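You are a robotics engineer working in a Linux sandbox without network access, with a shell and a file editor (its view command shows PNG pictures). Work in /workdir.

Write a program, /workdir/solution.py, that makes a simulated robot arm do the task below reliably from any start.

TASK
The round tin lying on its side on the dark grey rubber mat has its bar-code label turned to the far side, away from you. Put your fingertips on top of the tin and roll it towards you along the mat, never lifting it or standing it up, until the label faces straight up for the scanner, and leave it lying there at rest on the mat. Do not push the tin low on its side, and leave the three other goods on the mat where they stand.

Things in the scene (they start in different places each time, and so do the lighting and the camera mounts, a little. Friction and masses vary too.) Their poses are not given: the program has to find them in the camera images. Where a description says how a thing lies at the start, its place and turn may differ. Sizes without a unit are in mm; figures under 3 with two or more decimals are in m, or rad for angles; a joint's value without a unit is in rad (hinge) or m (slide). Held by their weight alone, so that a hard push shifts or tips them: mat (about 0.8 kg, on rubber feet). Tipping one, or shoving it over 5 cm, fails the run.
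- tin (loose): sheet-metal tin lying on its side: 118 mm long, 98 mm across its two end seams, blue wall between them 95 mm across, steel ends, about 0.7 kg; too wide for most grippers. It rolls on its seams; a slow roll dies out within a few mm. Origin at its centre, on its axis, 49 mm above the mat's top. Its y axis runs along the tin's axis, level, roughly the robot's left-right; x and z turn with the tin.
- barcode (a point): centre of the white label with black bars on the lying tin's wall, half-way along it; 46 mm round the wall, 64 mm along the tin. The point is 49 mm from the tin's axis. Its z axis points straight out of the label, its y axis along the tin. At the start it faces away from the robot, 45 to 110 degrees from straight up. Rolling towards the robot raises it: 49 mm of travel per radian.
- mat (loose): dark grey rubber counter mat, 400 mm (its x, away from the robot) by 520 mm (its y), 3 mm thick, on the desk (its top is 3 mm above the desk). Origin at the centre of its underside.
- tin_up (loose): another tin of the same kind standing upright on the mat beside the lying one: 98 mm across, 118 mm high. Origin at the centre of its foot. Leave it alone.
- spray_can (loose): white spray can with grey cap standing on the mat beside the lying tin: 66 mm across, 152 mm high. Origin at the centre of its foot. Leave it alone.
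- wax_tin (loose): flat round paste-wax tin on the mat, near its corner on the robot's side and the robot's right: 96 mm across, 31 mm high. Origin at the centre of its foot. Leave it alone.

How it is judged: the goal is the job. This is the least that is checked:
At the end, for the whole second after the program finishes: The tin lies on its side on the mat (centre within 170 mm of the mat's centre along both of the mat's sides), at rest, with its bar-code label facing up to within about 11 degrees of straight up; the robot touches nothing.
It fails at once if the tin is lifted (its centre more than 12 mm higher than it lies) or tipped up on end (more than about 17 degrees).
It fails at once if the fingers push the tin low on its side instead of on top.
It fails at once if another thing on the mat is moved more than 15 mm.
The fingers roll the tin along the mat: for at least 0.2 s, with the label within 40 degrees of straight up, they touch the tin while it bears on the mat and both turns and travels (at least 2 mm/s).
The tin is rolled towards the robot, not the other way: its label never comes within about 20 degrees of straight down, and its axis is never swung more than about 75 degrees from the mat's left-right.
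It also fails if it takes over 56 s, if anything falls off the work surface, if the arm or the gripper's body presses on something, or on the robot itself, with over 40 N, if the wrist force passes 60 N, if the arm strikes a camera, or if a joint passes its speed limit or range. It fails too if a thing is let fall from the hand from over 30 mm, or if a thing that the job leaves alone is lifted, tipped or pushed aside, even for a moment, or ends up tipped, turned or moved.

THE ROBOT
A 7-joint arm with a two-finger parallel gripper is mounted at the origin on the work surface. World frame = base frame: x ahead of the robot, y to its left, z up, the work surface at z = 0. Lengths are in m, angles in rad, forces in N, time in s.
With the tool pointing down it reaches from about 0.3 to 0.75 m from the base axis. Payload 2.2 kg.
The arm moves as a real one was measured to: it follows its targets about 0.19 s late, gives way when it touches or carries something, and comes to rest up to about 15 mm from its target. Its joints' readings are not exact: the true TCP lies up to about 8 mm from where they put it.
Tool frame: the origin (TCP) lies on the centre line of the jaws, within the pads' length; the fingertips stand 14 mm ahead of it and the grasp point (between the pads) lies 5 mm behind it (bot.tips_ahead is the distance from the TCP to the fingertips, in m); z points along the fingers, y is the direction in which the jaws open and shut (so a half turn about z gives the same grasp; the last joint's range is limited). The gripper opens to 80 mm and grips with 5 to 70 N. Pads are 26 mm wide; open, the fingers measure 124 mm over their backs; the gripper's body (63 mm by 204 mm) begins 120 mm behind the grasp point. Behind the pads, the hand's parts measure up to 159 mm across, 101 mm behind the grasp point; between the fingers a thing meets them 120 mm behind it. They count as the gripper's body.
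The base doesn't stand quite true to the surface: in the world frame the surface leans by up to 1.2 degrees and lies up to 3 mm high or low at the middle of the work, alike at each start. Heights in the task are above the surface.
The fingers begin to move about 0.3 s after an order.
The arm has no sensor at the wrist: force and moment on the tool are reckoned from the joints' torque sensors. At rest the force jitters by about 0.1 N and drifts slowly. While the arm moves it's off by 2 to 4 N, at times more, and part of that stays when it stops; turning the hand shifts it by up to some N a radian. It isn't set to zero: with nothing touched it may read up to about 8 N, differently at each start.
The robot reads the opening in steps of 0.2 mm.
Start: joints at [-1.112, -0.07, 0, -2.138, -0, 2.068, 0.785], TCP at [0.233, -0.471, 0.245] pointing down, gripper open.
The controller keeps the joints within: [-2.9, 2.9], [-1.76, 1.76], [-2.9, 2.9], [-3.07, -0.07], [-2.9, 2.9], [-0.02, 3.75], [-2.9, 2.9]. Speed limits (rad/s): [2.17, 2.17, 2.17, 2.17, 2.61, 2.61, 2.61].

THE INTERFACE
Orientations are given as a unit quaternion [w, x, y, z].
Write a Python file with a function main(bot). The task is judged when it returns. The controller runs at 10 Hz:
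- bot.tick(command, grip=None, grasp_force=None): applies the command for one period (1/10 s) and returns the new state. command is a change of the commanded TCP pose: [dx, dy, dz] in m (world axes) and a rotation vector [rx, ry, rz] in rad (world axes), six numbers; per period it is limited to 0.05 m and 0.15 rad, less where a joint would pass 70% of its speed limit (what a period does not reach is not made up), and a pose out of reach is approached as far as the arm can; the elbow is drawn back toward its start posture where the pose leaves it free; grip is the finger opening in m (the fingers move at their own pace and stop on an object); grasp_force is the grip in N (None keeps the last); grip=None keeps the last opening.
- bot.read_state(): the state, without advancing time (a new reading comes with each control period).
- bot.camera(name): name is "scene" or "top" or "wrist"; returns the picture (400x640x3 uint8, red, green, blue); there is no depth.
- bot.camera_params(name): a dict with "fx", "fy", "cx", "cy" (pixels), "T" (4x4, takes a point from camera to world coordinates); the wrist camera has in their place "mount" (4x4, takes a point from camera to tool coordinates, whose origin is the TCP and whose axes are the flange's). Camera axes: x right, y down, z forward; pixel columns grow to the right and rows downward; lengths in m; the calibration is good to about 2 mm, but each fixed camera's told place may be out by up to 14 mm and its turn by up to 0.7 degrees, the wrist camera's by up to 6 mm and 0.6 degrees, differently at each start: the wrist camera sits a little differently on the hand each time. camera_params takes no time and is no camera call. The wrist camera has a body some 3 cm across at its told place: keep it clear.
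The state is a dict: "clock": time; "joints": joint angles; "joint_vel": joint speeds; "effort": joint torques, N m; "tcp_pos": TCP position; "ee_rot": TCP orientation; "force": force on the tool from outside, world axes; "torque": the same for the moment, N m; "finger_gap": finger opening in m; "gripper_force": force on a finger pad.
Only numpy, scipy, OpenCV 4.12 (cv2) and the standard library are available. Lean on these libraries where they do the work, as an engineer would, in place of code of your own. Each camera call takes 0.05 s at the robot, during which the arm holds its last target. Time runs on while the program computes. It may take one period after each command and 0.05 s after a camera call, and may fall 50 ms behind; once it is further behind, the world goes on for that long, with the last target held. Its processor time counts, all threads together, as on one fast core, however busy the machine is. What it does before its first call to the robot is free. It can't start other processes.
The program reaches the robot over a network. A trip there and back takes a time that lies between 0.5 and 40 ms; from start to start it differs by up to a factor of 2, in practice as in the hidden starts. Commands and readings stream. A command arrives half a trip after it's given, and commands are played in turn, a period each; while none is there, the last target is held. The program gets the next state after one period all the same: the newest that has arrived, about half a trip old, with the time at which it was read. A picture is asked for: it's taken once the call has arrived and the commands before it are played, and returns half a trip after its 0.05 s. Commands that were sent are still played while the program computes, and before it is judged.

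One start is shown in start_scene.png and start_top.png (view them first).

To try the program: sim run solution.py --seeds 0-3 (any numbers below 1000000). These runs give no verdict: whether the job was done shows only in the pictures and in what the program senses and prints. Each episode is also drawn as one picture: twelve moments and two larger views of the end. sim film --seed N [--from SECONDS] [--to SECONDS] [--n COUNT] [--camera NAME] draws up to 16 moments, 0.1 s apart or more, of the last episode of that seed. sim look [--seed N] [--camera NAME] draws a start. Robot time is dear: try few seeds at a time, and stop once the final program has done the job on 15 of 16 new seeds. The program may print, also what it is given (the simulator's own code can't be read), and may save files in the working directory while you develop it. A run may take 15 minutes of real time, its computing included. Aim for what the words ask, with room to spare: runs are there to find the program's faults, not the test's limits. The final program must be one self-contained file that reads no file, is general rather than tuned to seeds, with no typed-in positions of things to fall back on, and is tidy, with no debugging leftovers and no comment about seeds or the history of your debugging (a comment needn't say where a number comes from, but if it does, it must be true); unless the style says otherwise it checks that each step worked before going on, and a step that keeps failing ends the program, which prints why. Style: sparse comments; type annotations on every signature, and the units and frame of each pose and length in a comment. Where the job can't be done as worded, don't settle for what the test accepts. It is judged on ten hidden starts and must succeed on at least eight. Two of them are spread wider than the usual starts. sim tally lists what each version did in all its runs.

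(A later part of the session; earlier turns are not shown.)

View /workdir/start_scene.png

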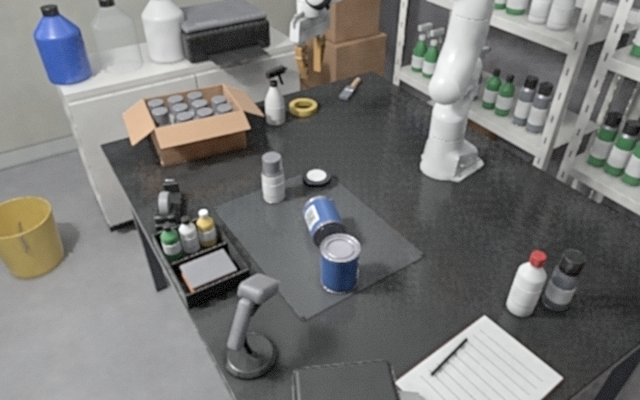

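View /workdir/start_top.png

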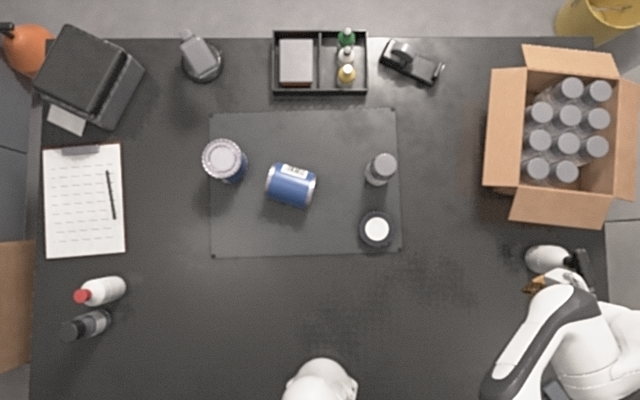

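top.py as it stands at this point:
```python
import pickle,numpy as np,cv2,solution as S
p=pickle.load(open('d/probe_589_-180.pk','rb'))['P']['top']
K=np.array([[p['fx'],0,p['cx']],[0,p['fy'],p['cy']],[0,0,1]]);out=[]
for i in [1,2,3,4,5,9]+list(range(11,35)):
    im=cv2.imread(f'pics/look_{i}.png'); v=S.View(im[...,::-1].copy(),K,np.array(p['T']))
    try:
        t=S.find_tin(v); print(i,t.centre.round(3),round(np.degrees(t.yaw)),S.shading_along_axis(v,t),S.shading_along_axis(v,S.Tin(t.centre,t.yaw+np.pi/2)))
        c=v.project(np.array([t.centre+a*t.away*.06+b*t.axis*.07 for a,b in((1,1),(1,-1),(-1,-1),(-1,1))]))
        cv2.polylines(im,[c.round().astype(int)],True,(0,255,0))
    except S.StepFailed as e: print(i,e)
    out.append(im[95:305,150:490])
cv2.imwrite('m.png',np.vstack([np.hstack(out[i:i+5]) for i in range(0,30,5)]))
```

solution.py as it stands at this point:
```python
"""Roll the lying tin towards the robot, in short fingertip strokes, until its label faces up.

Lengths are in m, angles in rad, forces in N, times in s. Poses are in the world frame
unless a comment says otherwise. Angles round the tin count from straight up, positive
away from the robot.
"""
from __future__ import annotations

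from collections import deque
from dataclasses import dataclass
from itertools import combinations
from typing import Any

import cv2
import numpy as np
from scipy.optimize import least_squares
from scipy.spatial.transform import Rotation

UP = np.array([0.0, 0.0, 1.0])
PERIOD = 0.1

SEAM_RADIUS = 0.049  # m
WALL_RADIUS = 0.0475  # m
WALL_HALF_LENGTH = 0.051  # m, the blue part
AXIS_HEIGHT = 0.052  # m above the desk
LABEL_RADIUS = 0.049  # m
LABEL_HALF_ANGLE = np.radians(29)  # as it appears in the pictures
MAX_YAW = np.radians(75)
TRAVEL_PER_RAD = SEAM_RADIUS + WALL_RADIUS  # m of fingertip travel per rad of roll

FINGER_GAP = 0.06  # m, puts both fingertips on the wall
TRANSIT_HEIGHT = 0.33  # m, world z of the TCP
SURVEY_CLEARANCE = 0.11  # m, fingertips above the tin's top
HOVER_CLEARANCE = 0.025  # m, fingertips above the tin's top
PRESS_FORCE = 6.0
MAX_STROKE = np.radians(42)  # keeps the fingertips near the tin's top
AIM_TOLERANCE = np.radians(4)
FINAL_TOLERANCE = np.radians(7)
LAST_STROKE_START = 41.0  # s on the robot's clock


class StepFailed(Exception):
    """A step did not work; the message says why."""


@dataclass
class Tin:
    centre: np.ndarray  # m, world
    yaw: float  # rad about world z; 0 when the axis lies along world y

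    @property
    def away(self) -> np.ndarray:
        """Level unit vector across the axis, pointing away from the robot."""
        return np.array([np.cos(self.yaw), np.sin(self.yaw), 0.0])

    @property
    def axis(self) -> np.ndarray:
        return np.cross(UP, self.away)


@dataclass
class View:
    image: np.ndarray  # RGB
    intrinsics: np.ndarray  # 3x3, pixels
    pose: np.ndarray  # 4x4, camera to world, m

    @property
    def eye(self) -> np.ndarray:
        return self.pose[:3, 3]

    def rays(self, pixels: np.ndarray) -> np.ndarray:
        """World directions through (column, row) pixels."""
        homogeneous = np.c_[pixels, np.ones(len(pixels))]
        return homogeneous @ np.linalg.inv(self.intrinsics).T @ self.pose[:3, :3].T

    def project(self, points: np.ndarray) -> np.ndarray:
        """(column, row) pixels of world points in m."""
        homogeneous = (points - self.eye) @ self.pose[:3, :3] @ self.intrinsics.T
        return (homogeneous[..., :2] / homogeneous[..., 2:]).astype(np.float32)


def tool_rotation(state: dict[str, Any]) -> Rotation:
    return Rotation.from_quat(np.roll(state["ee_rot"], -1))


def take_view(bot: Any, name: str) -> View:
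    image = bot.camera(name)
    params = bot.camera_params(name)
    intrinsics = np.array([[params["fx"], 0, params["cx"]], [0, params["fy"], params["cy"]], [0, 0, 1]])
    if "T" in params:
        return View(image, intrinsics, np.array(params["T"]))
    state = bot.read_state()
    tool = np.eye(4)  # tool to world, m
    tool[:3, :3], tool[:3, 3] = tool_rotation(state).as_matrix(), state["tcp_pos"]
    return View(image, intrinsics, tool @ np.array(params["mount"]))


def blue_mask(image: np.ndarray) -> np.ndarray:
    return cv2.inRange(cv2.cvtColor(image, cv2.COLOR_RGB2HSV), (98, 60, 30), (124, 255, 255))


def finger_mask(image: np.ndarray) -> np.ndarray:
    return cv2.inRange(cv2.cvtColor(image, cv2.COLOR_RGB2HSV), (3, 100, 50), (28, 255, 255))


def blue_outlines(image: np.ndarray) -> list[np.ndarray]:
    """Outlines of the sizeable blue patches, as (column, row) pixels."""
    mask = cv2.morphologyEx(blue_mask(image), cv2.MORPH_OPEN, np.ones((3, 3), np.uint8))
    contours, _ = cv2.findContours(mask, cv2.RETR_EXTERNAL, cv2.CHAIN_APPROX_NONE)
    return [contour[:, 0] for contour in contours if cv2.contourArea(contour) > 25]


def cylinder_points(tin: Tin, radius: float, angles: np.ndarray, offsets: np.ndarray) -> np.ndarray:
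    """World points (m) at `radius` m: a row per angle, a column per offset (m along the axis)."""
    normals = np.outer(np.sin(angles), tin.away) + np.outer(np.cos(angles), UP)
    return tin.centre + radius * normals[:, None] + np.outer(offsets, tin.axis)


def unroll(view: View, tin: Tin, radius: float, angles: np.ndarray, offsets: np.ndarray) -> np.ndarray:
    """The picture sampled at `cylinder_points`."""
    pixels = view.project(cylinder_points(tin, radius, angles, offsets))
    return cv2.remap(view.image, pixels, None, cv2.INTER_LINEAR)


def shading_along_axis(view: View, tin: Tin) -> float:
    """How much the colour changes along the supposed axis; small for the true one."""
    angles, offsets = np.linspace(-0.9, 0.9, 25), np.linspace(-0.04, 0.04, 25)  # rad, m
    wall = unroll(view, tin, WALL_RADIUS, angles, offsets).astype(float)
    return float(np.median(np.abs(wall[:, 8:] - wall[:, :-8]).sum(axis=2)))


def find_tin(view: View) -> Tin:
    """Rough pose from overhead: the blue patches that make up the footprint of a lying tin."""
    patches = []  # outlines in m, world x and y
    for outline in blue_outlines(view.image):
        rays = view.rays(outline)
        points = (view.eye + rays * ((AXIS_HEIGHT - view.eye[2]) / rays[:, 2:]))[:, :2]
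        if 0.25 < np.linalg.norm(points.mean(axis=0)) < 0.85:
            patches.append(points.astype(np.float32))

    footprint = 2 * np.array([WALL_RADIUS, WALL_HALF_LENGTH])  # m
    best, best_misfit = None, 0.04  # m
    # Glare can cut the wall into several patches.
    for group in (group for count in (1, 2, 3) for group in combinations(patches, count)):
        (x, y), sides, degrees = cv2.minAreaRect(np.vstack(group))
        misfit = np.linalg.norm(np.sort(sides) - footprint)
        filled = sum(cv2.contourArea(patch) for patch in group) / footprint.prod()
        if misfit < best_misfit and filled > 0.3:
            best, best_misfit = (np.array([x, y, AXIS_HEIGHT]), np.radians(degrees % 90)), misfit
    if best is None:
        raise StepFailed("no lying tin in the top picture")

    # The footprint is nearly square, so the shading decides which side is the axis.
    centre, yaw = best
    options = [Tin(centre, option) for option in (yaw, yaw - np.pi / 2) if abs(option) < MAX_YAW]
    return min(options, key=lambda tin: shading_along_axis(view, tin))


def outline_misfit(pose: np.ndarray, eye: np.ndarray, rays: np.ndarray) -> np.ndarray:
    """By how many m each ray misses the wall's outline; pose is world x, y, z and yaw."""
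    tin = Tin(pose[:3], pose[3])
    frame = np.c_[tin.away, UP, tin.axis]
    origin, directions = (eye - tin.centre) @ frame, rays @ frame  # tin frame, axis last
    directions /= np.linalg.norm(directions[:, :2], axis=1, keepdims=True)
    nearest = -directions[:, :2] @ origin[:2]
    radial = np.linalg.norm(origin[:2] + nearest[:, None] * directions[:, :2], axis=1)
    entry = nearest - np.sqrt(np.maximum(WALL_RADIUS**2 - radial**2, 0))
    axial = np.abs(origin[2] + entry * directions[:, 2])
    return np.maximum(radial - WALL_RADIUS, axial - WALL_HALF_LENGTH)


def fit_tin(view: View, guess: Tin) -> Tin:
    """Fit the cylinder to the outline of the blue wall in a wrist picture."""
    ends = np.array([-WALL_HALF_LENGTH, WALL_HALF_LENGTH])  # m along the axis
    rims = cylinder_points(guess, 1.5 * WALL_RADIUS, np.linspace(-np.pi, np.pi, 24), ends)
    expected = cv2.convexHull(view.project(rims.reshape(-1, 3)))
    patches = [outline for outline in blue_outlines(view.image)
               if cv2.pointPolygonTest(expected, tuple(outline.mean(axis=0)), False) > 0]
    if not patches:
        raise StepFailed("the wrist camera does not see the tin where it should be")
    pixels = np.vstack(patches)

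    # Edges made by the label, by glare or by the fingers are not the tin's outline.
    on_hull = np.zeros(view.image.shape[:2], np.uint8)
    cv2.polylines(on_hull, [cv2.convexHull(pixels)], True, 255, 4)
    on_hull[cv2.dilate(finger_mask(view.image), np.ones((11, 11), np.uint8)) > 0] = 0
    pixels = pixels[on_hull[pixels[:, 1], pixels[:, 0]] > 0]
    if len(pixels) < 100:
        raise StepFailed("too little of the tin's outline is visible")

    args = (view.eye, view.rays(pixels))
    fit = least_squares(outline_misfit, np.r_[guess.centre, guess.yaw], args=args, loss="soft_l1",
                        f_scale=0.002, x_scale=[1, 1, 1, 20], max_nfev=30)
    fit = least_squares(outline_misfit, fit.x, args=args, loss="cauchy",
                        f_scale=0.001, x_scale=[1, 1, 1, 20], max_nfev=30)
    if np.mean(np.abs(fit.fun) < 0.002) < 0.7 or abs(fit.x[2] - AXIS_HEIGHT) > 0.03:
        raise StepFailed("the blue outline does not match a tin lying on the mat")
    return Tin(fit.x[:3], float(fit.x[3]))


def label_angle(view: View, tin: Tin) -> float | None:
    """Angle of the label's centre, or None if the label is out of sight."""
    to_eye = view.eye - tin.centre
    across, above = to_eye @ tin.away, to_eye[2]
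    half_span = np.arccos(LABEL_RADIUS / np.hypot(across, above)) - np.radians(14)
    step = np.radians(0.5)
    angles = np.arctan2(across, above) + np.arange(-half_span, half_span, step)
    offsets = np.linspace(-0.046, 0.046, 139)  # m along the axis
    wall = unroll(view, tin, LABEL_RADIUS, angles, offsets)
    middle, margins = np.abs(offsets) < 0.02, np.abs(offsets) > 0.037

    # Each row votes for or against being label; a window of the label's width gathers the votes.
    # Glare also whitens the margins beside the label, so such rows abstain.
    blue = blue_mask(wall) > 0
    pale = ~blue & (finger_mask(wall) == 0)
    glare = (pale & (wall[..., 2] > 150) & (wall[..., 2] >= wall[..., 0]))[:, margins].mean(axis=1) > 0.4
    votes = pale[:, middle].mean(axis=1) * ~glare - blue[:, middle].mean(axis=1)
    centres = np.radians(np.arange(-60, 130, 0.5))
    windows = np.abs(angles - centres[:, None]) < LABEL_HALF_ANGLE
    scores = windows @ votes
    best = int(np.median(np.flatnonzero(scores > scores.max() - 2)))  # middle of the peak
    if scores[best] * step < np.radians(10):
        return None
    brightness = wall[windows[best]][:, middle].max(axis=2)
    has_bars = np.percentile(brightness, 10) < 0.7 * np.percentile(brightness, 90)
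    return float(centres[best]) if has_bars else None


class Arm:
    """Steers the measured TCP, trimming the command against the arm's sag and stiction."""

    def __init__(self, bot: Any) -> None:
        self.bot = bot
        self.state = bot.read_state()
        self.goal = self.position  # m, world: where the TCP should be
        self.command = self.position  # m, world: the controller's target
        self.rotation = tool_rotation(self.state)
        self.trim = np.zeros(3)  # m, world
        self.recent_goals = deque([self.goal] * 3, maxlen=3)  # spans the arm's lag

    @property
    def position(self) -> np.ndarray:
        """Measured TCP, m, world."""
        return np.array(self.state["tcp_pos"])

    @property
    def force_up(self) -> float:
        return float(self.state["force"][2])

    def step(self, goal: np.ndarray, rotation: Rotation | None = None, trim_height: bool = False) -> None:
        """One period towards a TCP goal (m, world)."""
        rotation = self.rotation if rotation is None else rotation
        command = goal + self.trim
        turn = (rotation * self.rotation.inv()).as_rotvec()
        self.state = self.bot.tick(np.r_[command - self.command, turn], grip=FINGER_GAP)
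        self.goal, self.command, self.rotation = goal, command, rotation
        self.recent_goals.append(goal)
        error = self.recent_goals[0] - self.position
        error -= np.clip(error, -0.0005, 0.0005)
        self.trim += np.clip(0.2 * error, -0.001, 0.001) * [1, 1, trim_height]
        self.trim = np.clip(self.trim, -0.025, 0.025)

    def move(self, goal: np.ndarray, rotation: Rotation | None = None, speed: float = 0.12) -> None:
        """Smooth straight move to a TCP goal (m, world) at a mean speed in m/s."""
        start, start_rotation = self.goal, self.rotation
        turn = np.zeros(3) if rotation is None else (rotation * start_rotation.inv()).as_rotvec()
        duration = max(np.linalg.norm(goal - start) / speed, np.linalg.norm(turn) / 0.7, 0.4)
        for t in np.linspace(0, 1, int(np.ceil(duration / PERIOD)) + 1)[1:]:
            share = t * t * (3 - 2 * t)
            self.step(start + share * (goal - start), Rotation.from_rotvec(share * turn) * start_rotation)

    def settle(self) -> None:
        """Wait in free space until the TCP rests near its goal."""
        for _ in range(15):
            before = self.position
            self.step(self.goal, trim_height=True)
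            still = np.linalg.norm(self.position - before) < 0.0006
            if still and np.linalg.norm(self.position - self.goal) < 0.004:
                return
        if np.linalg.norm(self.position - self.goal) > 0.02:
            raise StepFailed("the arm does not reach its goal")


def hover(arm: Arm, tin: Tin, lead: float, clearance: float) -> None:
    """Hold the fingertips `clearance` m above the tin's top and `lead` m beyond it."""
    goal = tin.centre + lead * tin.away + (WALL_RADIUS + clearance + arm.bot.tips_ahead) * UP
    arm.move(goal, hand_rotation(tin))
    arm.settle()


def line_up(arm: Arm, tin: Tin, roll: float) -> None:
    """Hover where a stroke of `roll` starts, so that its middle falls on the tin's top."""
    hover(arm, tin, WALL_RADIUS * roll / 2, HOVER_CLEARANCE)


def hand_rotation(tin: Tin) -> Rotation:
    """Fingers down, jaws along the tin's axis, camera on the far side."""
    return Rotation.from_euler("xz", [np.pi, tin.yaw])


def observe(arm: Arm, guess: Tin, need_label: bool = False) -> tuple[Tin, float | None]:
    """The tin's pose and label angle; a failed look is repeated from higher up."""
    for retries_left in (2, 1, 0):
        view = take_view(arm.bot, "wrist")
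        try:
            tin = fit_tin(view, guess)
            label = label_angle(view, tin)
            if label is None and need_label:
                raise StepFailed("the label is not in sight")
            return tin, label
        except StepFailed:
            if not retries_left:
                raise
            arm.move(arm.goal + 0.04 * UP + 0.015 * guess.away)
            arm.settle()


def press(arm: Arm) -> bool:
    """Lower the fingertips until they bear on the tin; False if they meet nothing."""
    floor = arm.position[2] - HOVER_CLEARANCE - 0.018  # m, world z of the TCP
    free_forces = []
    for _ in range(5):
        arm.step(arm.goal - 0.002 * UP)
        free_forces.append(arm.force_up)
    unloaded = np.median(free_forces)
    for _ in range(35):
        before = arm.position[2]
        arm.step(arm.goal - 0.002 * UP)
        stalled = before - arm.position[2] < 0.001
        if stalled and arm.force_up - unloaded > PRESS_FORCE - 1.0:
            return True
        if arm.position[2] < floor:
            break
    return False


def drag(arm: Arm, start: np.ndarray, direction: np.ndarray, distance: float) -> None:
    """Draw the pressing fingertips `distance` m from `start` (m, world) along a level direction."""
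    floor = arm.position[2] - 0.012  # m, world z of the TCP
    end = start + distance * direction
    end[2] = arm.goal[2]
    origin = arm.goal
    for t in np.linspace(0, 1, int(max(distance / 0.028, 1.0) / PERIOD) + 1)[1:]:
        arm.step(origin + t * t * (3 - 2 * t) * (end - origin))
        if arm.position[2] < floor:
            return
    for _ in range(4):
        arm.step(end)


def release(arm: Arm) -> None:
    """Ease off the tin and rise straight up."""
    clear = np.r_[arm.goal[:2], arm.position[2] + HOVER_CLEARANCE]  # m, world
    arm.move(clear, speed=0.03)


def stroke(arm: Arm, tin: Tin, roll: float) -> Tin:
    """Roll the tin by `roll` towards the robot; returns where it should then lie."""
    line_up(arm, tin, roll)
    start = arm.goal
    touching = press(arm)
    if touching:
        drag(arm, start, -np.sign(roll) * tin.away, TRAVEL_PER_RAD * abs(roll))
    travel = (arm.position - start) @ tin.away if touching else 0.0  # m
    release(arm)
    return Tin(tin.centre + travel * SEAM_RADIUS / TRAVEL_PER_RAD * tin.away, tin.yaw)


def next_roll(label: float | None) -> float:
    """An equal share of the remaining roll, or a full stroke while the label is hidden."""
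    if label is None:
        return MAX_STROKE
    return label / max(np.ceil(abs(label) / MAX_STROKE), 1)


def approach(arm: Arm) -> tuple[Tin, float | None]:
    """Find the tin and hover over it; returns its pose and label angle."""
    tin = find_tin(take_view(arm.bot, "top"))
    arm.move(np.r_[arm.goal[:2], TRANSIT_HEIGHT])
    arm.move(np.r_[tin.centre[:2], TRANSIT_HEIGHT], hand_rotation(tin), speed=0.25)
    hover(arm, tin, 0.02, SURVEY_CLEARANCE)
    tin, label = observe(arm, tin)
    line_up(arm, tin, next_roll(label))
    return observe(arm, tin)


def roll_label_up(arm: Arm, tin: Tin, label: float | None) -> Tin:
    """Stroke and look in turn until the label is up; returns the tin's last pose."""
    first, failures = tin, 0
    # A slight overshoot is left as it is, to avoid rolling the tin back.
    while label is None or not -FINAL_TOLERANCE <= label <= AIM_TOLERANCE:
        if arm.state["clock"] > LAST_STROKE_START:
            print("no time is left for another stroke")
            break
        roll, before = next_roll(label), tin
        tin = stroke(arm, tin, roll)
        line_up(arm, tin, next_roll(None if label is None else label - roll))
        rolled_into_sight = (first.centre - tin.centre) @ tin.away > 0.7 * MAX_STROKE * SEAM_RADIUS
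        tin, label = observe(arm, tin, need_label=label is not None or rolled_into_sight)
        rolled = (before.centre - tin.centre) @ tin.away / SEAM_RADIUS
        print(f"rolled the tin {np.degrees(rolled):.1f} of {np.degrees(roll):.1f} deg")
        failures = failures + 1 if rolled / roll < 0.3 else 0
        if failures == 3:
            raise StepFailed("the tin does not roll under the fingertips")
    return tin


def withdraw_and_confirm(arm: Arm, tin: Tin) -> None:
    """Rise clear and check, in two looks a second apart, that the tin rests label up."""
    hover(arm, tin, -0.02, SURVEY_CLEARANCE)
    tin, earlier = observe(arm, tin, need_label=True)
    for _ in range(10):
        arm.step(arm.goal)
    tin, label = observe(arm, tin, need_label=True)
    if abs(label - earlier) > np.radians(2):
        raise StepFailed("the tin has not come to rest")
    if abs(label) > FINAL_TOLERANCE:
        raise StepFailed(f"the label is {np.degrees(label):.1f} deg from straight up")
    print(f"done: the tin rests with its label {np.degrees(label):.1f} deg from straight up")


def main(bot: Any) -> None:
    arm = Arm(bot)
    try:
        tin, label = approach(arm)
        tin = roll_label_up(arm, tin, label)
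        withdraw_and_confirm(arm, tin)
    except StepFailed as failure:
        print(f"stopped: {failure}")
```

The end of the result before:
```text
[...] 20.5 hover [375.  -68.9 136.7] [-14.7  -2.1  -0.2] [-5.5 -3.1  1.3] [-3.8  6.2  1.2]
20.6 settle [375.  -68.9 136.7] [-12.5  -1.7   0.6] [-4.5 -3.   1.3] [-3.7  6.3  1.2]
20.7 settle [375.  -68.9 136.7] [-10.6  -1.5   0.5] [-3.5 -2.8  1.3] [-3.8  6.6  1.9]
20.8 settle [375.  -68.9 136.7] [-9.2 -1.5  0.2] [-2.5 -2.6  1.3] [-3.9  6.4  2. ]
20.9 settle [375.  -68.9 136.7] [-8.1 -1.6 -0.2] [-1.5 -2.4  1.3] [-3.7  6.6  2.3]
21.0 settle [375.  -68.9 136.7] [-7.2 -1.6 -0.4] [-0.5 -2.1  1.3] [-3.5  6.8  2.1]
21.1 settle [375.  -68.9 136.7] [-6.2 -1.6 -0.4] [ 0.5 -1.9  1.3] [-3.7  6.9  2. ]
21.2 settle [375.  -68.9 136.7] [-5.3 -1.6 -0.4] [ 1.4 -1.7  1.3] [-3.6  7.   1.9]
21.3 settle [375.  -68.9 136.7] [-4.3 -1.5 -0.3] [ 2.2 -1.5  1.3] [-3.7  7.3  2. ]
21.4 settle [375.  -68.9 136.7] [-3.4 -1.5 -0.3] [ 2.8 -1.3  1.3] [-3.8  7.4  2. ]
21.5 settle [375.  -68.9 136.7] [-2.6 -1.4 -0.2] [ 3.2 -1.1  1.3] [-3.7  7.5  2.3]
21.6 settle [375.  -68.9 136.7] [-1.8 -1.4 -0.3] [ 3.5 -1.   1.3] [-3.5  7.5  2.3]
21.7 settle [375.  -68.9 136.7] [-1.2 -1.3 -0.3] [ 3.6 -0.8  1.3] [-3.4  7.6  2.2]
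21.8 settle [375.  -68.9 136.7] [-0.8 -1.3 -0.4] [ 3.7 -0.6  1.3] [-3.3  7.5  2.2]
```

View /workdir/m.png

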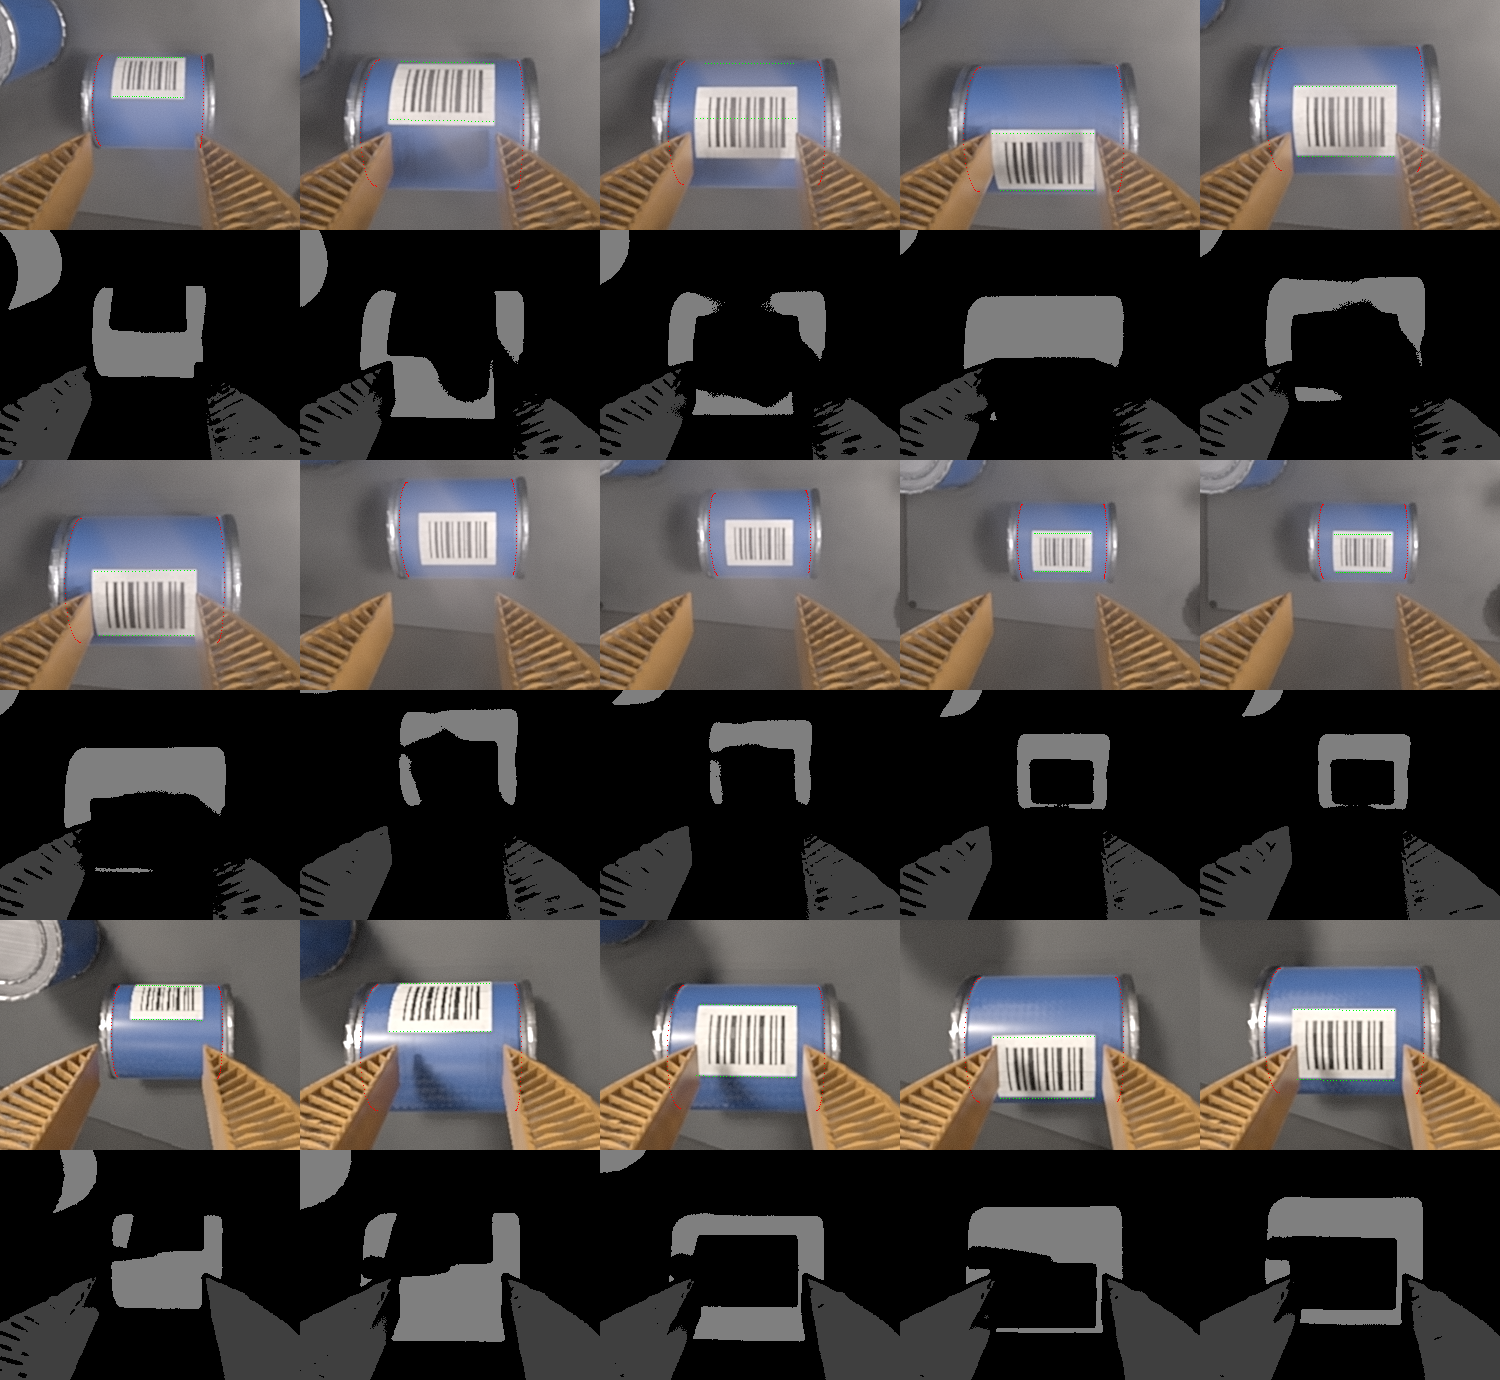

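```bash
cd /workdir; python3 - <<'E'
import pickle,numpy as np,cv2,solution as S
out=[]
for n,idx in [('437_15',(1,2,3,5,6)),('422_-59',(0,1,3)),('487_78',(1,2)),('501_-168',(0,1,4)),('520_-247',(1,4))]:
    D=pickle.load(open(f'd/run_{n}.pk','rb'))
    for i in idx:
        im=D['views'][i][0]; f=cv2.GaussianBlur(im,(3,3),0).astype(float); d=f[...,2]-f[...,0]; m=np.median(d); print(n,m,np.percentile(d,[99.5])); d-=m
        o=np.zeros_like(im)
        for t,c in((8,(90,0,0)),(14,(0,140,0)),(20,(0,200,200)),(30,(0,0,220)),(50,(255,255,255))): o[d>t]=c
        o[d<-25]=(70,70,70)
        out.append(np.vstack([im[90:320,150:450,::-1],o[90:320,150:450]]))
cv2.imwrite('m.png',np.vstack([np.hstack(out[i:i+5]) for i in (0,5,10)]))
for i in range(11,35):
    im=cv2.imread(f'pics/look_{i}.png').astype(float); d=(im[...,0]-im[...,2]); print(np.median(d),np.percentile(d[120:250,220:420],[20,50,80]),end='; ')
E
```

View /workdir/m.png

```text
437_15 -5.0 [75.]
437_15 -6.0 [75.]
437_15 -6.0 [76.]
437_15 -6.0 [75.]
437_15 -6.0 [67.]
422_-59 -8.0 [68.]
422_-59 -7.0 [70.]
422_-59 -7.0 [82.]
487_78 -4.0 [75.]
487_78 -4.0 [68.]
501_-168 -11.0 [74.]
501_-168 -9.0 [74.]
501_-168 -9.0 [72.]
520_-247 -7.0 [91.]
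520_-247 -7.0 [92.]
-4.0 [-3. -2. -1.]; -7.0 [-7. -6. -5.]; -6.0 [-5. -4. -3.]; -6.0 [-5. -4. -3.]; -6.0 [-7. -6. -5.]; -8.0 [-8. -7. -5.]; -5.0 [-4. -3. -1.]; -5.0 [-5. -3. -2.]; -3.0 [-2. -1.  0.]; -7.0 [-7. -6. -4.]; -6.0 [-7. -5. -4.]; -6.0 [-6. -4. -3.]; -4.0 [-4. -2. -1.]; -4.0 [-4. -3. -2.]; -8.0 [-9. -7. -5.]; -7.0 [-8. -6. -5.]; -7.0 [-6. -5. -4.]; -7.0 [-6. -5. -4.]; -5.0 [-4. -3. -2.]; -5.0 [-5. -3. -2.]; -7.0 [-7. -6. -5.]; -7.0 [-6. -5. -4.]; -6.0 [-6. -4. -3.]; -5.0 [-4. -3. -3.];
```

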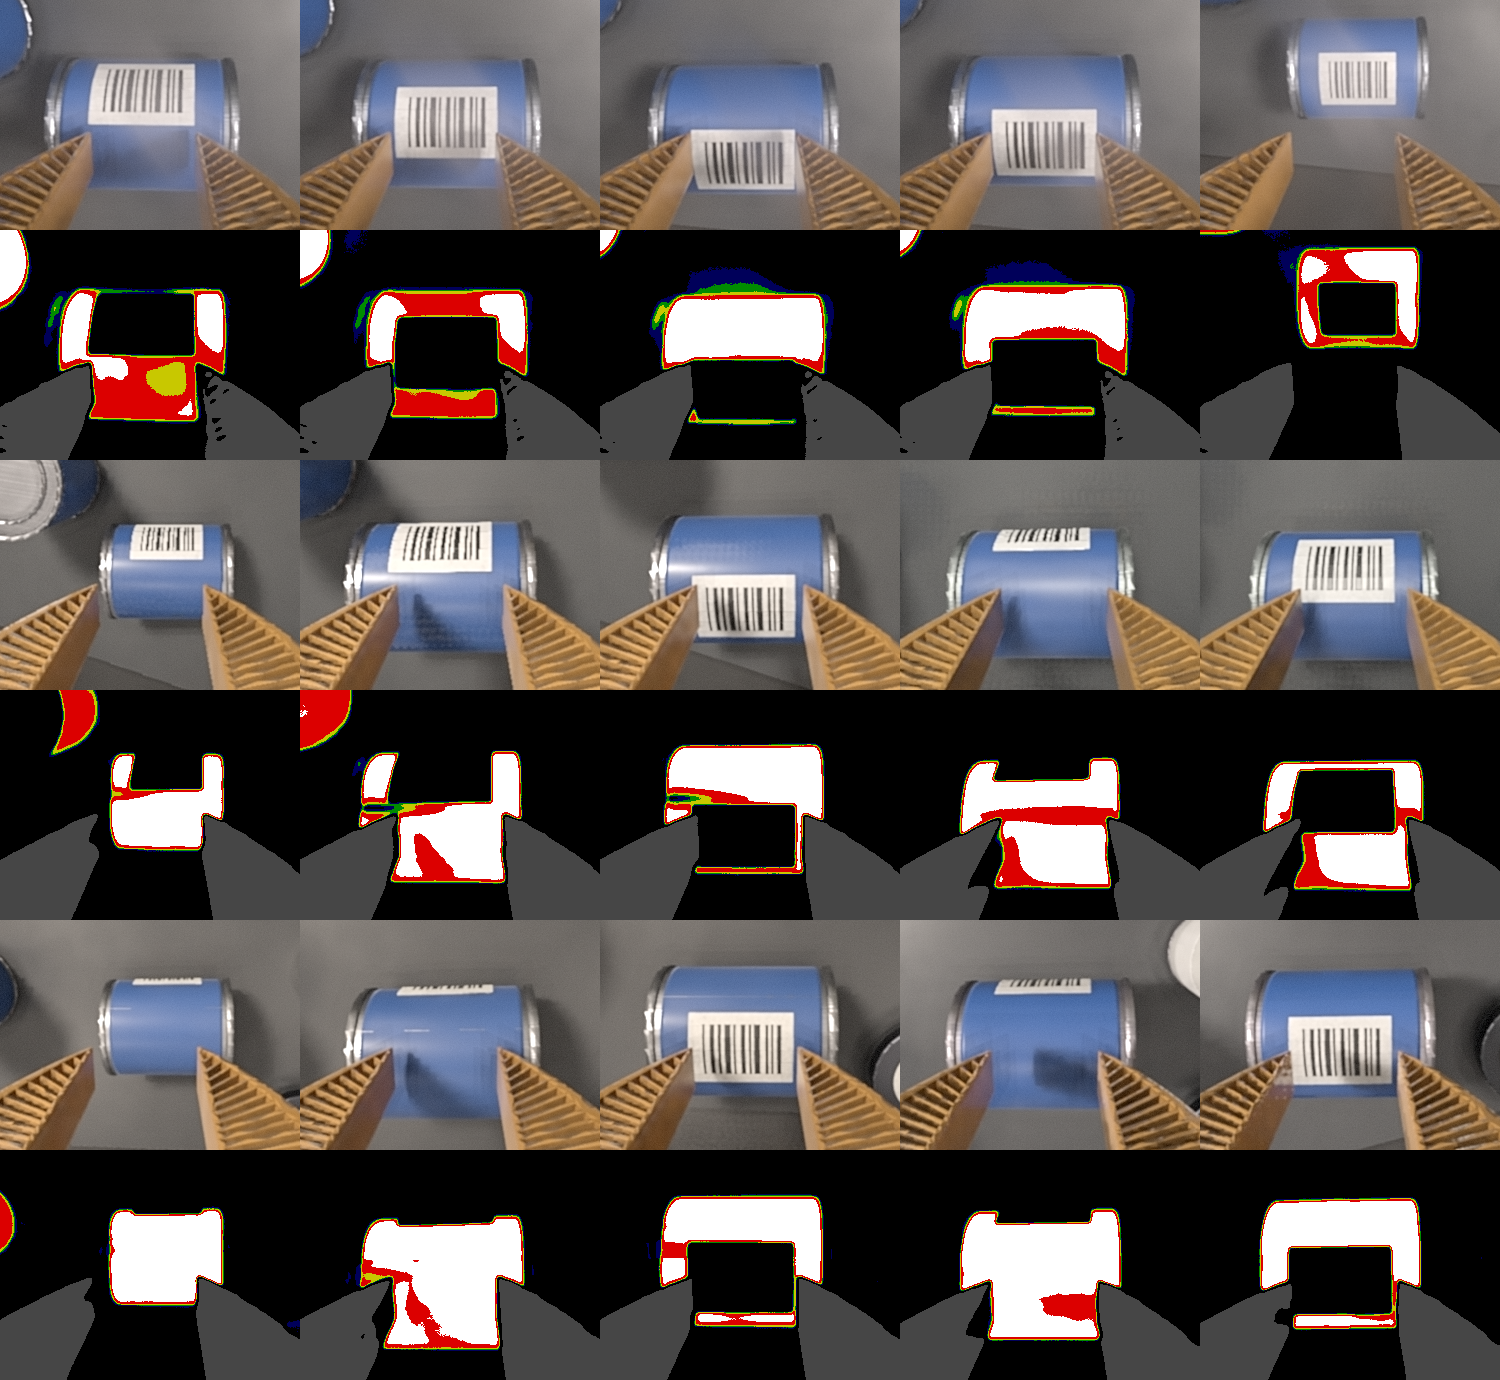

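```bash
cd /workdir; python3 - <<'E'
s=open('solution.py').read()
def rep(a,b):
    global s
    assert s.count(a)==1,a
    s=s.replace(a,b)
def between(a,b,new):
    global s
    s=s[:s.index(a)]+new+s[s.index(b):]
rep('''FINGER_GAP =''','''# Thresholds on View.blueness, in grey levels.
CLEARLY_BLUE = 26
FAINTLY_BLUE = 14
FINGER_ORANGE = -30

FINGER_GAP =''')
rep("LAST_STROKE_START = 41.0","STROKE_SPEED = 0.02  # m/s, mean\nLAST_STROKE_START = 41.0")
rep("from itertools","from functools import cached_property\nfrom itertools")
rep('''    def rays(self''','''    @cached_property
    def blueness(self) -> np.ndarray:
        """Blue minus red, relative to the grey background; haze and glare change it little."""
        smooth = cv2.GaussianBlur(self.image.astype(np.float32), (3, 3), 0)
        difference = smooth[..., 2] - smooth[..., 0]
        return difference - np.median(difference[::4, ::4])

    def rays(self''')
between("def blue_mask","def cylinder_points",'''def blue_outlines(view: View) -> list[np.ndarray]:
    """Outlines of the blue patches, as (column, row) pixels."""
    mask = (view.blueness > CLEARLY_BLUE).astype(np.uint8)
    contours, _ = cv2.findContours(mask, cv2.RETR_EXTERNAL, cv2.CHAIN_APPROX_NONE)
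    return [contour[:, 0] for contour in contours if cv2.contourArea(contour) > 25]


''')
s=s.replace("blue_outlines(view.image)","blue_outlines(view)")
between("def unroll","def shading_along","")
rep('''    wall = unroll(view, tin, WALL_RADIUS, angles, offsets).astype(float)
''','''    pixels = view.project(cylinder_points(tin, WALL_RADIUS, angles, offsets))
    wall = cv2.remap(view.image, pixels, None, cv2.INTER_LINEAR).astype(float)
''')
rep('''    on_hull[cv2.dilate(finger_mask(view.image), np.ones((11, 11), np.uint8)) > 0] = 0
''','''    on_hull[cv2.erode(view.blueness, np.ones((11, 11), np.uint8)) < FINGER_ORANGE] = 0
''')
rep('''    wall = unroll(view, tin, LABEL_RADIUS, angles, offsets)
''','''    pixels = view.project(cylinder_points(tin, LABEL_RADIUS, angles, offsets))
    blueness = cv2.remap(view.blueness, pixels, None, cv2.INTER_LINEAR)
    brightness = cv2.remap(view.image, pixels, None, cv2.INTER_LINEAR).max(axis=2)
''')
between("    blue = blue_mask(wall)","    votes =",'''    blue = blueness > FAINTLY_BLUE
    pale = ~blue & (blueness > FINGER_ORANGE)
    glare = (pale & (brightness > 180))[:, margins].mean(axis=1) > 0.4
''')
between("    brightness = wall[windows","    return float(centres[best])",'''    dark, light = np.percentile(brightness[windows[best]][:, middle], [5, 90])
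    has_bars = dark < 0.85 * light
''')
rep("max(distance / 0.028, 1.0)","max(distance / STROKE_SPEED, 1.5)")
between("def release","def stroke",'''def release(arm: Arm) -> None:
    """Ease off the tin and rise straight up."""
    pressed, holding_trim = arm.goal, arm.trim[:2].copy()
    depth = max(arm.position[2] - pressed[2], 0.0)  # m
    # The trim that held the TCP in place under load must go with the load, or it flicks the tin on.
    for share in np.linspace(0, 1, 9)[1:]:
        arm.trim[:2] = (1 - share) * holding_trim
        arm.step(pressed + share * depth * UP)
    arm.move(arm.goal + HOVER_CLEARANCE * UP, speed=0.04)


''')
between("def roll_label_up","    first, failures",'''def roll_label_up(arm: Arm, tin: Tin, label: float | None) -> Tin:
    """Stroke and look in turn until the label is up or time is short; returns the tin's pose."""
''')
rep('''            print("no time is left for another stroke")
''','')
s=s[:s.index("def withdraw_and_confirm")]+'''def withdraw_and_check(arm: Arm, tin: Tin) -> tuple[Tin, float]:
    """Rise clear and look until the tin is at rest; returns its pose and label angle."""
    hover(arm, tin, -0.02, SURVEY_CLEARANCE)
    tin, label = observe(arm, tin, need_label=True)
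    for _ in range(2):
        earlier = label
        for _ in range(8):
            arm.step(arm.goal)
        tin, label = observe(arm, tin, need_label=True)
        if abs(label - earlier) < np.radians(2):
            return tin, label
    raise StepFailed("the tin does not come to rest")


def main(bot: Any) -> None:
    arm = Arm(bot)
    try:
        tin, label = approach(arm)
        while label is None or abs(label) > FINAL_TOLERANCE:
            if arm.state["clock"] > LAST_STROKE_START:
                raise StepFailed("the label is not up and no time is left for another stroke")
            tin, label = withdraw_and_check(arm, roll_label_up(arm, tin, label))
        print(f"done: the tin rests with its label {np.degrees(label):.1f} deg from straight up")
    except StepFailed as failure:
        print(f"stopped: {failure}")
'''
open('solution.py','w').write(s)
E
python3 top.py | awk '{printf "%s | ",$0}'; echo
python3 - <<'E'
import pickle,glob,numpy as np,solution as S
np.set_printoptions(precision=1,suppress=True)
for f in glob.glob('d/run_*'):
    for im,K,T,c,y,l in pickle.load(open(f,'rb'))['views']:
        v=S.View(im,K,T);t=S.fit_tin(v,S.Tin(c+np.random.uniform(-.015,.015,3),y+np.random.uniform(-.1,.1))); n=S.label_angle(v,t)
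        d=0
        if n is not None and n<1:
            import cv2; d=np.percentile(cv2.remap(v.blueness,v.project(S.cylinder_points(t,.049,n+np.linspace(-.4,.4,20),np.linspace(-.02,.02,20))),None,1),[5,95])
        print(f,l and round(np.degrees(l),1),n and round(np.degrees(n),1),t.centre*1e3,(t.centre-c)*1e3,d)
E
```

```text
1 [ 0.59  -0.183  0.052] 19 7.0 86.0 | 2 [0.573 0.099 0.052] 5 7.0 100.0 | 3 [ 0.545 -0.111  0.052] -4 8.0 63.0 | 4 [ 0.541 -0.273  0.052] -18 7.0 57.0 | 5 [0.578 0.106 0.052] 0 15.0 78.0 | 9 [0.498 0.076 0.052] 17 6.0 119.0 | 11 [0.536 0.096 0.052] -8 12.0 119.0 | 12 [ 0.524 -0.056  0.052] 17 8.0 156.0 | 13 [0.476 0.029 0.052] 25 8.0 72.0 | 14 [ 0.462 -0.111  0.052] -34 7.0 69.0 | 15 [0.461 0.153 0.052] -27 6.0 132.0 | 16 [ 0.62  -0.181  0.052] -48 8.0 72.0 | 17 [0.464 0.084 0.052] 14 20.0 106.0 | 18 [0.483 0.048 0.052] -9 10.0 128.0 | 19 [0.474 0.09  0.052] 8 12.0 78.0 | 20 [0.453 0.125 0.052] 15 11.0 123.0 | 21 [0.496 0.07  0.052] 5 6.0 120.0 | 22 [ 0.584 -0.082  0.052] -1 15.0 82.0 | 23 [ 0.582 -0.213  0.052] 11 10.0 60.0 | 24 [0.595 0.017 0.052] -9 9.0 133.0 | 25 [ 0.465 -0.006  0.052] -23 9.0 89.0 | 26 [ 0.497 -0.161  0.052] 6 6.0 46.0 | 27 [ 0.598 -0.075  0.052] -19 11.0 66.0 | 28 [0.546 0.    0.052] 26 8.0 130.0 | 29 [0.546 0.1   0.052] -14 5.0 75.0 | 30 [0.543 0.011 0.052] -1 6.0 68.0 | 31 [ 0.597 -0.228  0.052] 9 9.0 109.0 | 32 [ 0.584 -0.051  0.052] -2 9.0 76.0 | 33 [0.54  0.048 0.052] 26 8.0 115.0 | 34 [0.496 0.111 0.052] -11 9.0 76.0 | 
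d/run_475_12.pk 58.0 63.0 [476.2  12.9  49. ] [ 0.8 -0.   4.5] 0
d/run_475_12.pk 58.5 62.5 [475.3  17.2  48.2] [0.1 0.5 2.5] 0
d/run_475_12.pk 27.5 29.0 [451.8   5.8  48.9] [0.3 0.3 2.5] [-9.7 -3.2]
d/run_475_12.pk -1.0 2.0 [430.8  -4.2  48.6] [0.8 0.1 3. ] [-9.1 -3.9]
d/run_475_12.pk -1.0 2.0 [430.8  -7.7  48.9] [0.9 0.4 5.1] [-6.9 -4.2]
d/run_475_12.pk -0.5 2.0 [430.8  -7.6  48.5] [0.6 0.3 4.2] [-6.8 -4.2]
d/run_532_-119.pk 61.5 66.0 [ 534.5 -119.6   48.6] [1.5 0.  5.6] 0
d/run_532_-119.pk 62.0 66.0 [ 534.7 -114.9   50.1] [ 0.4 -0.2  3. ] 0
d/run_532_-119.pk 30.0 32.5 [ 509.3 -114.    50.4] [ 0.7 -0.3  2.8] [-13.  -6.]
d/run_532_-119.pk -0.5 3.0 [ 484.8 -112.2   50.2] [ 0.3 -0.2  2.6] [-13.1  -6.1]
d/run_437_15.pk 50.0 51.5 [439.6  14.9  48.2] [ 2.1 -0.7  8.5] [-2.1  2.3]
d/run_437_15.pk 51.0 49.0 [440.2  18.6  49.3] [ 0.7 -0.2  3.3] [-6.7 -2.2]
d/run_437_15.pk 51.0 20.0 [417.7  13.3  48.3] [ 0.6 -0.4  3.9] [-8.2 -3.3]
d/run_437_15.pk -12.5 -11.0 [395.3   8.2  49.9] [1.6 0.2 2.4] [-5.8  2.7]
d/run_437_15.pk 6.0 6.0 [407.9  11.4  48.3] [ 1.2 -0.3  4.3] [-7.2 -2.9]
d/run_437_15.pk -4.0 -3.0 [401.1   9.7  49.3] [ 1.9 -0.3  5.1] [-7.3 -2.7]
d/run_437_15.pk None -3.0 [400.8   6.6  46.6] [2.2 0.1 7.2] [-5.2 -2.5]
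d/run_437_15.pk None -3.0 [401.5   5.3  46.3] [ 3.   0.5 12.8] [-3.9 -1.1]
d/run_437_15.pk -6.0 -2.0 [401.3   3.6  46.6] [ 3.4 -0.  16.8] [-2.2  1.4]
d/run_437_15.pk -7.0 -2.5 [401.4   3.5  46.5] [ 3.2 -0.  16.1] [-2.3  1.2]
d/run_487_78.pk 82.5 87.0 [488.5  79.5  49.5] [1.3 0.6 4.5] 0
d/run_487_78.pk 83.0 86.5 [486.2  83.4  49.2] [1.2 0.1 2.9] 0
d/run_487_78.pk 40.5 41.5 [452.3  72.3  49.8] [1.  0.2 2.4] [-8.5 -4.8]
d/run_487_78.pk -2.5 1.5 [419.5  62.2  49.6] [1.  0.2 2.5] [-8.9 -4.7]
d/run_487_78.pk -1.5 1.0 [420.6  59.3  49.9] [1.2 0.3 4.5] [-7. -1.]
d/run_487_78.pk -2.0 1.5 [420.7  59.2  49.7] [1.  0.3 4.7] [-6.9 -0.8]
d/run_603_-178.pk 66.5 70.5 [ 604.8 -180.2   54. ] [ 1.2 -1.6  7.2] 0
d/run_603_-178.pk 67.0 70.0 [ 605.3 -176.3   54.8] [ 0.6 -1.5  4. ] 0
d/run_603_-178.pk 32.5 34.5 [ 586.6 -154.6   54.9] [ 1.1 -1.5  4.9] [-14.5  -6.3]
d/run_603_-178.pk -0.5 2.0 [ 569.  -133.7   54.6] [ 0.8 -1.2  4. ] [-13.4  -6.5]
d/run_603_-178.pk -1.0 1.5 [ 568.8 -136.7   54.2] [ 1.  -1.3  6.8] [-11.2  -4.1]
d/run_603_-178.pk -1.0 2.0 [ 568.7 -136.7   54.2] [ 0.9 -1.2  6.6] [-11.   -3.4]
d/run_501_-168.pk None None [ 503.8 -169.1   49.3] [ 2.6 -0.3  9. ] 0
d/run_501_-168.pk None 103.5 [ 505.6 -165.7   50.2] [ 1.4 -0.4  3.4] 0
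d/run_501_-168.pk 60.0 63.0 [ 470.9 -170.3   50.6] [ 1.4 -0.1  3.8] 0
d/run_501_-168.pk 28.5 30.5 [ 444.9 -173.7   51.4] [ 1.7 -0.2  3.9] [-17.   -7.5]
d/run_501_-168.pk -2.0 2.0 [ 421.1 -176.4   51.1] [ 1.1 -0.1  3.1] [-16.4  -6.2]
d/run_501_-168.pk -0.5 2.0 [ 419.5 -178.9   51. ] [1.9 0.  6.9] [-12.9  -7. ]
d/run_501_-168.pk -0.5 2.5 [ 419.4 -178.8   50.2] [1.7 0.  6.5] [-12.8  -6.7]
d/run_520_-247.pk 90.5 95.5 [ 521.5 -247.7   58.9] [ 1.3 -0.5  5.1] 0
d/run_520_-247.pk 90.5 94.5 [ 522.9 -245.1   58.3] [ 0.4 -0.3  2.1] 0
d/run_520_-247.pk 58.0 61.0 [ 495.7 -237.1   58.7] [ 0.7 -0.4  2.4] 0
d/run_520_-247.pk 28.0 29.0 [ 472.3 -230.4   59.6] [ 0.7 -0.7  2.7] [-12.1  -5.4]
d/run_520_-247.pk -1.0 2.0 [ 449.5 -223.5   59.2] [ 0.6 -0.2  2.2] [-11.2  -5.3]
d/run_422_-59.pk 60.0 60.5 [424.  -59.3  48.9] [1.6 0.4 4.5] 0
d/run_422_-59.pk 60.5 59.5 [424.1 -55.1  50.8] [0.7 0.  1.5] 0
d/run_422_-59.pk 26.0 25.5 [398.1 -62.8  52.7] [ 1.2 -0.1  2.6] [-12.6  -4.5]
d/run_422_-59.pk -9.0 -7.5 [370.9 -70.9  52.7] [ 1.1 -0.2  2.1] [-12.2  -3.8]
d/run_422_-59.pk 4.0 5.0 [380.8 -67.9  52.2] [ 1.1 -0.1  2.3] [-11.7  -5.8]
d/run_422_-59.pk 5.5 5.0 [381.2 -71.1  51.2] [1.  0.2 4.4] [-9.6 -6. ]
d/run_422_-59.pk 6.0 5.0 [381.3 -71.   50.7] [1.1 0.3 3.7] [-9.6 -5.8]
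```

```bash
cd /workdir; sed -i 's/^LAST_STROKE_START = 41.0/LAST_STROKE_START = 40.0/' solution.py; cat solution.py dbg_tail.py > dbg.py; sim run dbg.py --seeds 301; sim run dbg.py --seeds 303; python3 - <<'E'
import pickle,glob,os,numpy as np
np.set_printoptions(precision=1,suppress=True)
D=pickle.load(open(max(glob.glob('d/run*'),key=os.path.getmtime),'rb'))
for t,n,g,p,tr,f in D['log'][60:140]:
    if n in('drag','release'): print(round(t,1),n,g*1e3,(p-g)*1e3,tr*1e3,f)
E
```

```text
seed 301: ran (23.61 s)
  peaks (forces smoothed over 0.04 s; joint_speed as a share of its limit): {'wrist_N': 10.29, 'joint_speed': 0.27}
  printed:
      look 4.4 [0.4396 0.0149 0.0483] 13.4 51.0
      look 5.7 [0.4401 0.0183 0.0494] 13.5 49.5
      look 13.2 [0.4203 0.0139 0.0487] 13.9 22.5
    rolled the tin 23.7 of 24.8 deg
      look 19.7 [0.4043 0.0106 0.0487] 13.7 -0.5
    rolled the tin 19.0 of 22.5 deg
      look 21.3 [0.404  0.007  0.0466] 13.7 1.5
      look 22.2 [0.4041 0.0073 0.0468] 13.7 1.0
    done: the tin rests with its label 1.0 deg from straight up
    d/run_439_14.pk
seed 301 drawn, picture: /workdir/pics/film_24_301.png
1 run
seed 303: ran (25.42 s)
  peaks (forces smoothed over 0.04 s; joint_speed as a share of its limit): {'wrist_N': 11.56, 'joint_speed': 0.26}
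  printed:
      look 4.3 [ 0.4245 -0.0594  0.0499] 16.2 60.0
      look 5.6 [ 0.424  -0.0553  0.051 ] 15.7 60.0
      look 13.9 [ 0.401  -0.062   0.0532] 16.3 28.5
    rolled the tin 28.0 of 30.0 deg
      look 21.5 [ 0.3783 -0.0686  0.0526] 16.6 1.5
    rolled the tin 27.7 of 28.5 deg
      look 23.1 [ 0.3782 -0.0721  0.0507] 16.1 1.0
      look 24.0 [ 0.3782 -0.072   0.0505] 16.2 1.0
    done: the tin rests with its label 1.0 deg from straight up
    d/run_424_-59.pk
seed 303 drawn, picture: /workdir/pics/film_25_303.png
1 run
8.3 drag [435.7 -52.  101.5] [ 5.   0.8 13.4] [-1.9 -2.8  0.1] [-3.1  9.2  8.7]
8.4 drag [435.1 -52.1 101.5] [ 6.1  1.2 13.2] [-2.8 -2.9  0.1] [-3.3  9.2  9.1]
8.5 drag [434.  -52.4 101.5] [ 7.3  1.5 13.1] [-3.8 -3.   0.1] [-3.2  9.3  9.5]
8.6 drag [432.6 -52.8 101.5] [ 8.6  1.8 12.8] [-4.8 -3.2  0.1] [-3.1  9.7 10.5]
8.7 drag [430.9 -53.3 101.5] [10.2  2.2 12.6] [-5.8 -3.3  0.1] [-3.  10.1 11.6]
8.8 drag [428.9 -53.9 101.5] [11.9  2.6 12.3] [-6.8 -3.5  0.1] [-2.8 10.5 12.3]
8.9 drag [426.7 -54.5 101.5] [13.1  2.9 12.4] [-7.8 -3.8  0.1] [-2.2 10.4 12.3]
9.0 drag [424.2 -55.2 101.5] [13.4  3.  12.6] [-8.8 -4.   0.1] [-1.9 10.8 12.3]
9.1 drag [421.6 -55.9 101.5] [13.2  2.9 12.8] [-9.8 -4.2  0.1] [-1.5 10.9 12.3]
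9.2 drag [418.8 -56.7 101.5] [12.6  2.7 13.1] [-10.8  -4.4   0.1] [-1.9 10.7 12.3]
9.3 drag [416.  -57.5 101.5] [11.8  2.5 13.3] [-11.8  -4.4   0.1] [-1.7 10.6 12.3]
9.4 drag [413.1 -58.3 101.5] [10.9  2.3 13.5] [-12.8  -4.5   0.1] [-1.3 10.1 12.5]
9.5 drag [410.2 -59.1 101.5] [10.   2.  13.7] [-13.5  -4.5   0.1] [-1.  10.  12.5]
9.6 drag [407.3 -59.9 101.5] [ 9.   1.8 13.8] [-14.   -4.5   0.1] [-1.7  9.8 12.3]
9.7 drag [404.4 -60.7 101.5] [ 8.1  1.6 13.8] [-14.4  -4.5   0.1] [-2.2  8.7 11.6]
9.8 drag [401.7 -61.5 101.5] [ 7.1  1.3 13.8] [-14.6  -4.5   0.1] [-2.6  8.9 11.7]
9.9 drag [399.1 -62.2 101.5] [ 6.3  1.1 13.8] [-14.7  -4.5   0.1] [-2.3  8.4 11.8]
10.0 drag [396.6 -62.9 101.5] [ 5.5  0.9 13.8] [-14.7  -4.5   0.1] [-2.7  8.5 11.6]
10.1 drag [394.4 -63.6 101.5] [ 4.8  0.7 13.7] [-14.7  -4.5   0.1] [-2.7  8.2 12. ]
10.2 drag [392.4 -64.1 101.5] [ 4.1  0.6 13.6] [-14.7  -4.4   0.1] [-2.8  8.3 11.8]
10.3 drag [390.7 -64.6 101.5] [ 3.5  0.4 13.5] [-14.7  -4.4   0.1] [-2.9  8.4 12. ]
10.4 drag [389.2 -65.  101.5] [ 2.8  0.2 13.5] [-14.7  -4.4   0.1] [-2.6  8.1 11.9]
10.5 drag [388.2 -65.3 101.5] [ 2.   0.  13.4] [-14.7  -4.3   0.1] [-2.2  8.  12. ]
10.6 drag [387.5 -65.5 101.5] [ 1.1 -0.2 13.3] [-14.7  -4.3   0.1] [-2.4  8.3 11.6]
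10.7 drag [387.3 -65.5 101.5] [ 0.2 -0.4 13.2] [-14.7  -4.3   0.1] [-2.2  8.4 11.5]
10.8 drag [387.3 -65.5 101.5] [-0.6 -0.6 13.2] [-14.6  -4.3   0.1] [-2.2  8.2 11.6]
10.9 drag [387.3 -65.5 101.5] [-1.  -0.7 13.2] [-14.5  -4.2   0.1] [-2.1  8.1 11.6]
11.0 drag [387.3 -65.5 101.5] [-1.1 -0.7 13.2] [-14.4  -4.2   0.1] [-2.1  8.  11.6]
11.1 drag [387.3 -65.5 101.5] [-1.1 -0.7 13.2] [-14.2  -4.1   0.1] [-2.1  8.  11.6]
11.2 release [387.3 -65.5 103.1] [-1.1 -0.7 11.5] [-12.3  -3.6   0.1] [-2.   7.9 11.6]
11.3 release [387.3 -65.5 104.8] [-1.1 -0.7  9.9] [-10.6  -3.1   0.1] [-2.2  8.1 11.3]
11.4 release [387.3 -65.5 106.4] [-1.  -0.7  8.4] [-8.8 -2.5  0.1] [-2.3  8.1 10.6]
11.5 release [387.3 -65.5 108.1] [-1.  -0.7  6.9] [-7.  -2.   0.1] [-2.2  8.2 10.1]
11.6 release [387.3 -65.5 109.7] [-0.9 -0.7  5.4] [-5.3 -1.5  0.1] [-2.3  8.4  9.6]
11.7 release [387.3 -65.5 111.4] [-0.7 -0.8  3.9] [-3.5 -1.   0.1] [-2.7  8.8  8.7]
11.8 release [387.3 -65.5 113. ] [-0.2 -0.7  2.6] [-1.8 -0.5  0.1] [-3.1  9.   7.4]
11.9 release [387.3 -65.5 114.7] [ 0.4 -0.4  1.4] [0.  0.  0.1] [-2.7  8.9  5.9]
12.0 release [387.3 -65.5 116.1] [ 1.  -0.2  0.4] [-0.1  0.   0.1] [-3.   8.4  4.4]
12.1 release [387.3 -65.5 119.6] [ 1.5  0.1 -2.8] [-0.3  0.   0.1] [-3.1  8.3  3.7]
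12.2 release [387.3 -65.5 124.5] [ 1.8  0.1 -7.4] [-0.6  0.   0.1] [-3.2  8.   3.1]
12.3 release [387.3 -65.5 129.8] [  1.7   0.2 -12. ] [-0.8  0.   0.1] [-2.8  7.8  2. ]
12.4 release [387.3 -65.5 134.7] [  1.3   0.3 -15.6] [-1.   0.   0.1] [-2.3  8.   0.8]
12.5 release [387.3 -65.5 138.3] [  1.1   0.4 -16.7] [-1.1  0.   0.1] [-2.4  8.   0.5]
12.6 release [387.3 -65.5 139.7] [  1.2   0.4 -14.4] [-1.2  0.   0.1] [-2.1  7.9 -0.2]
```

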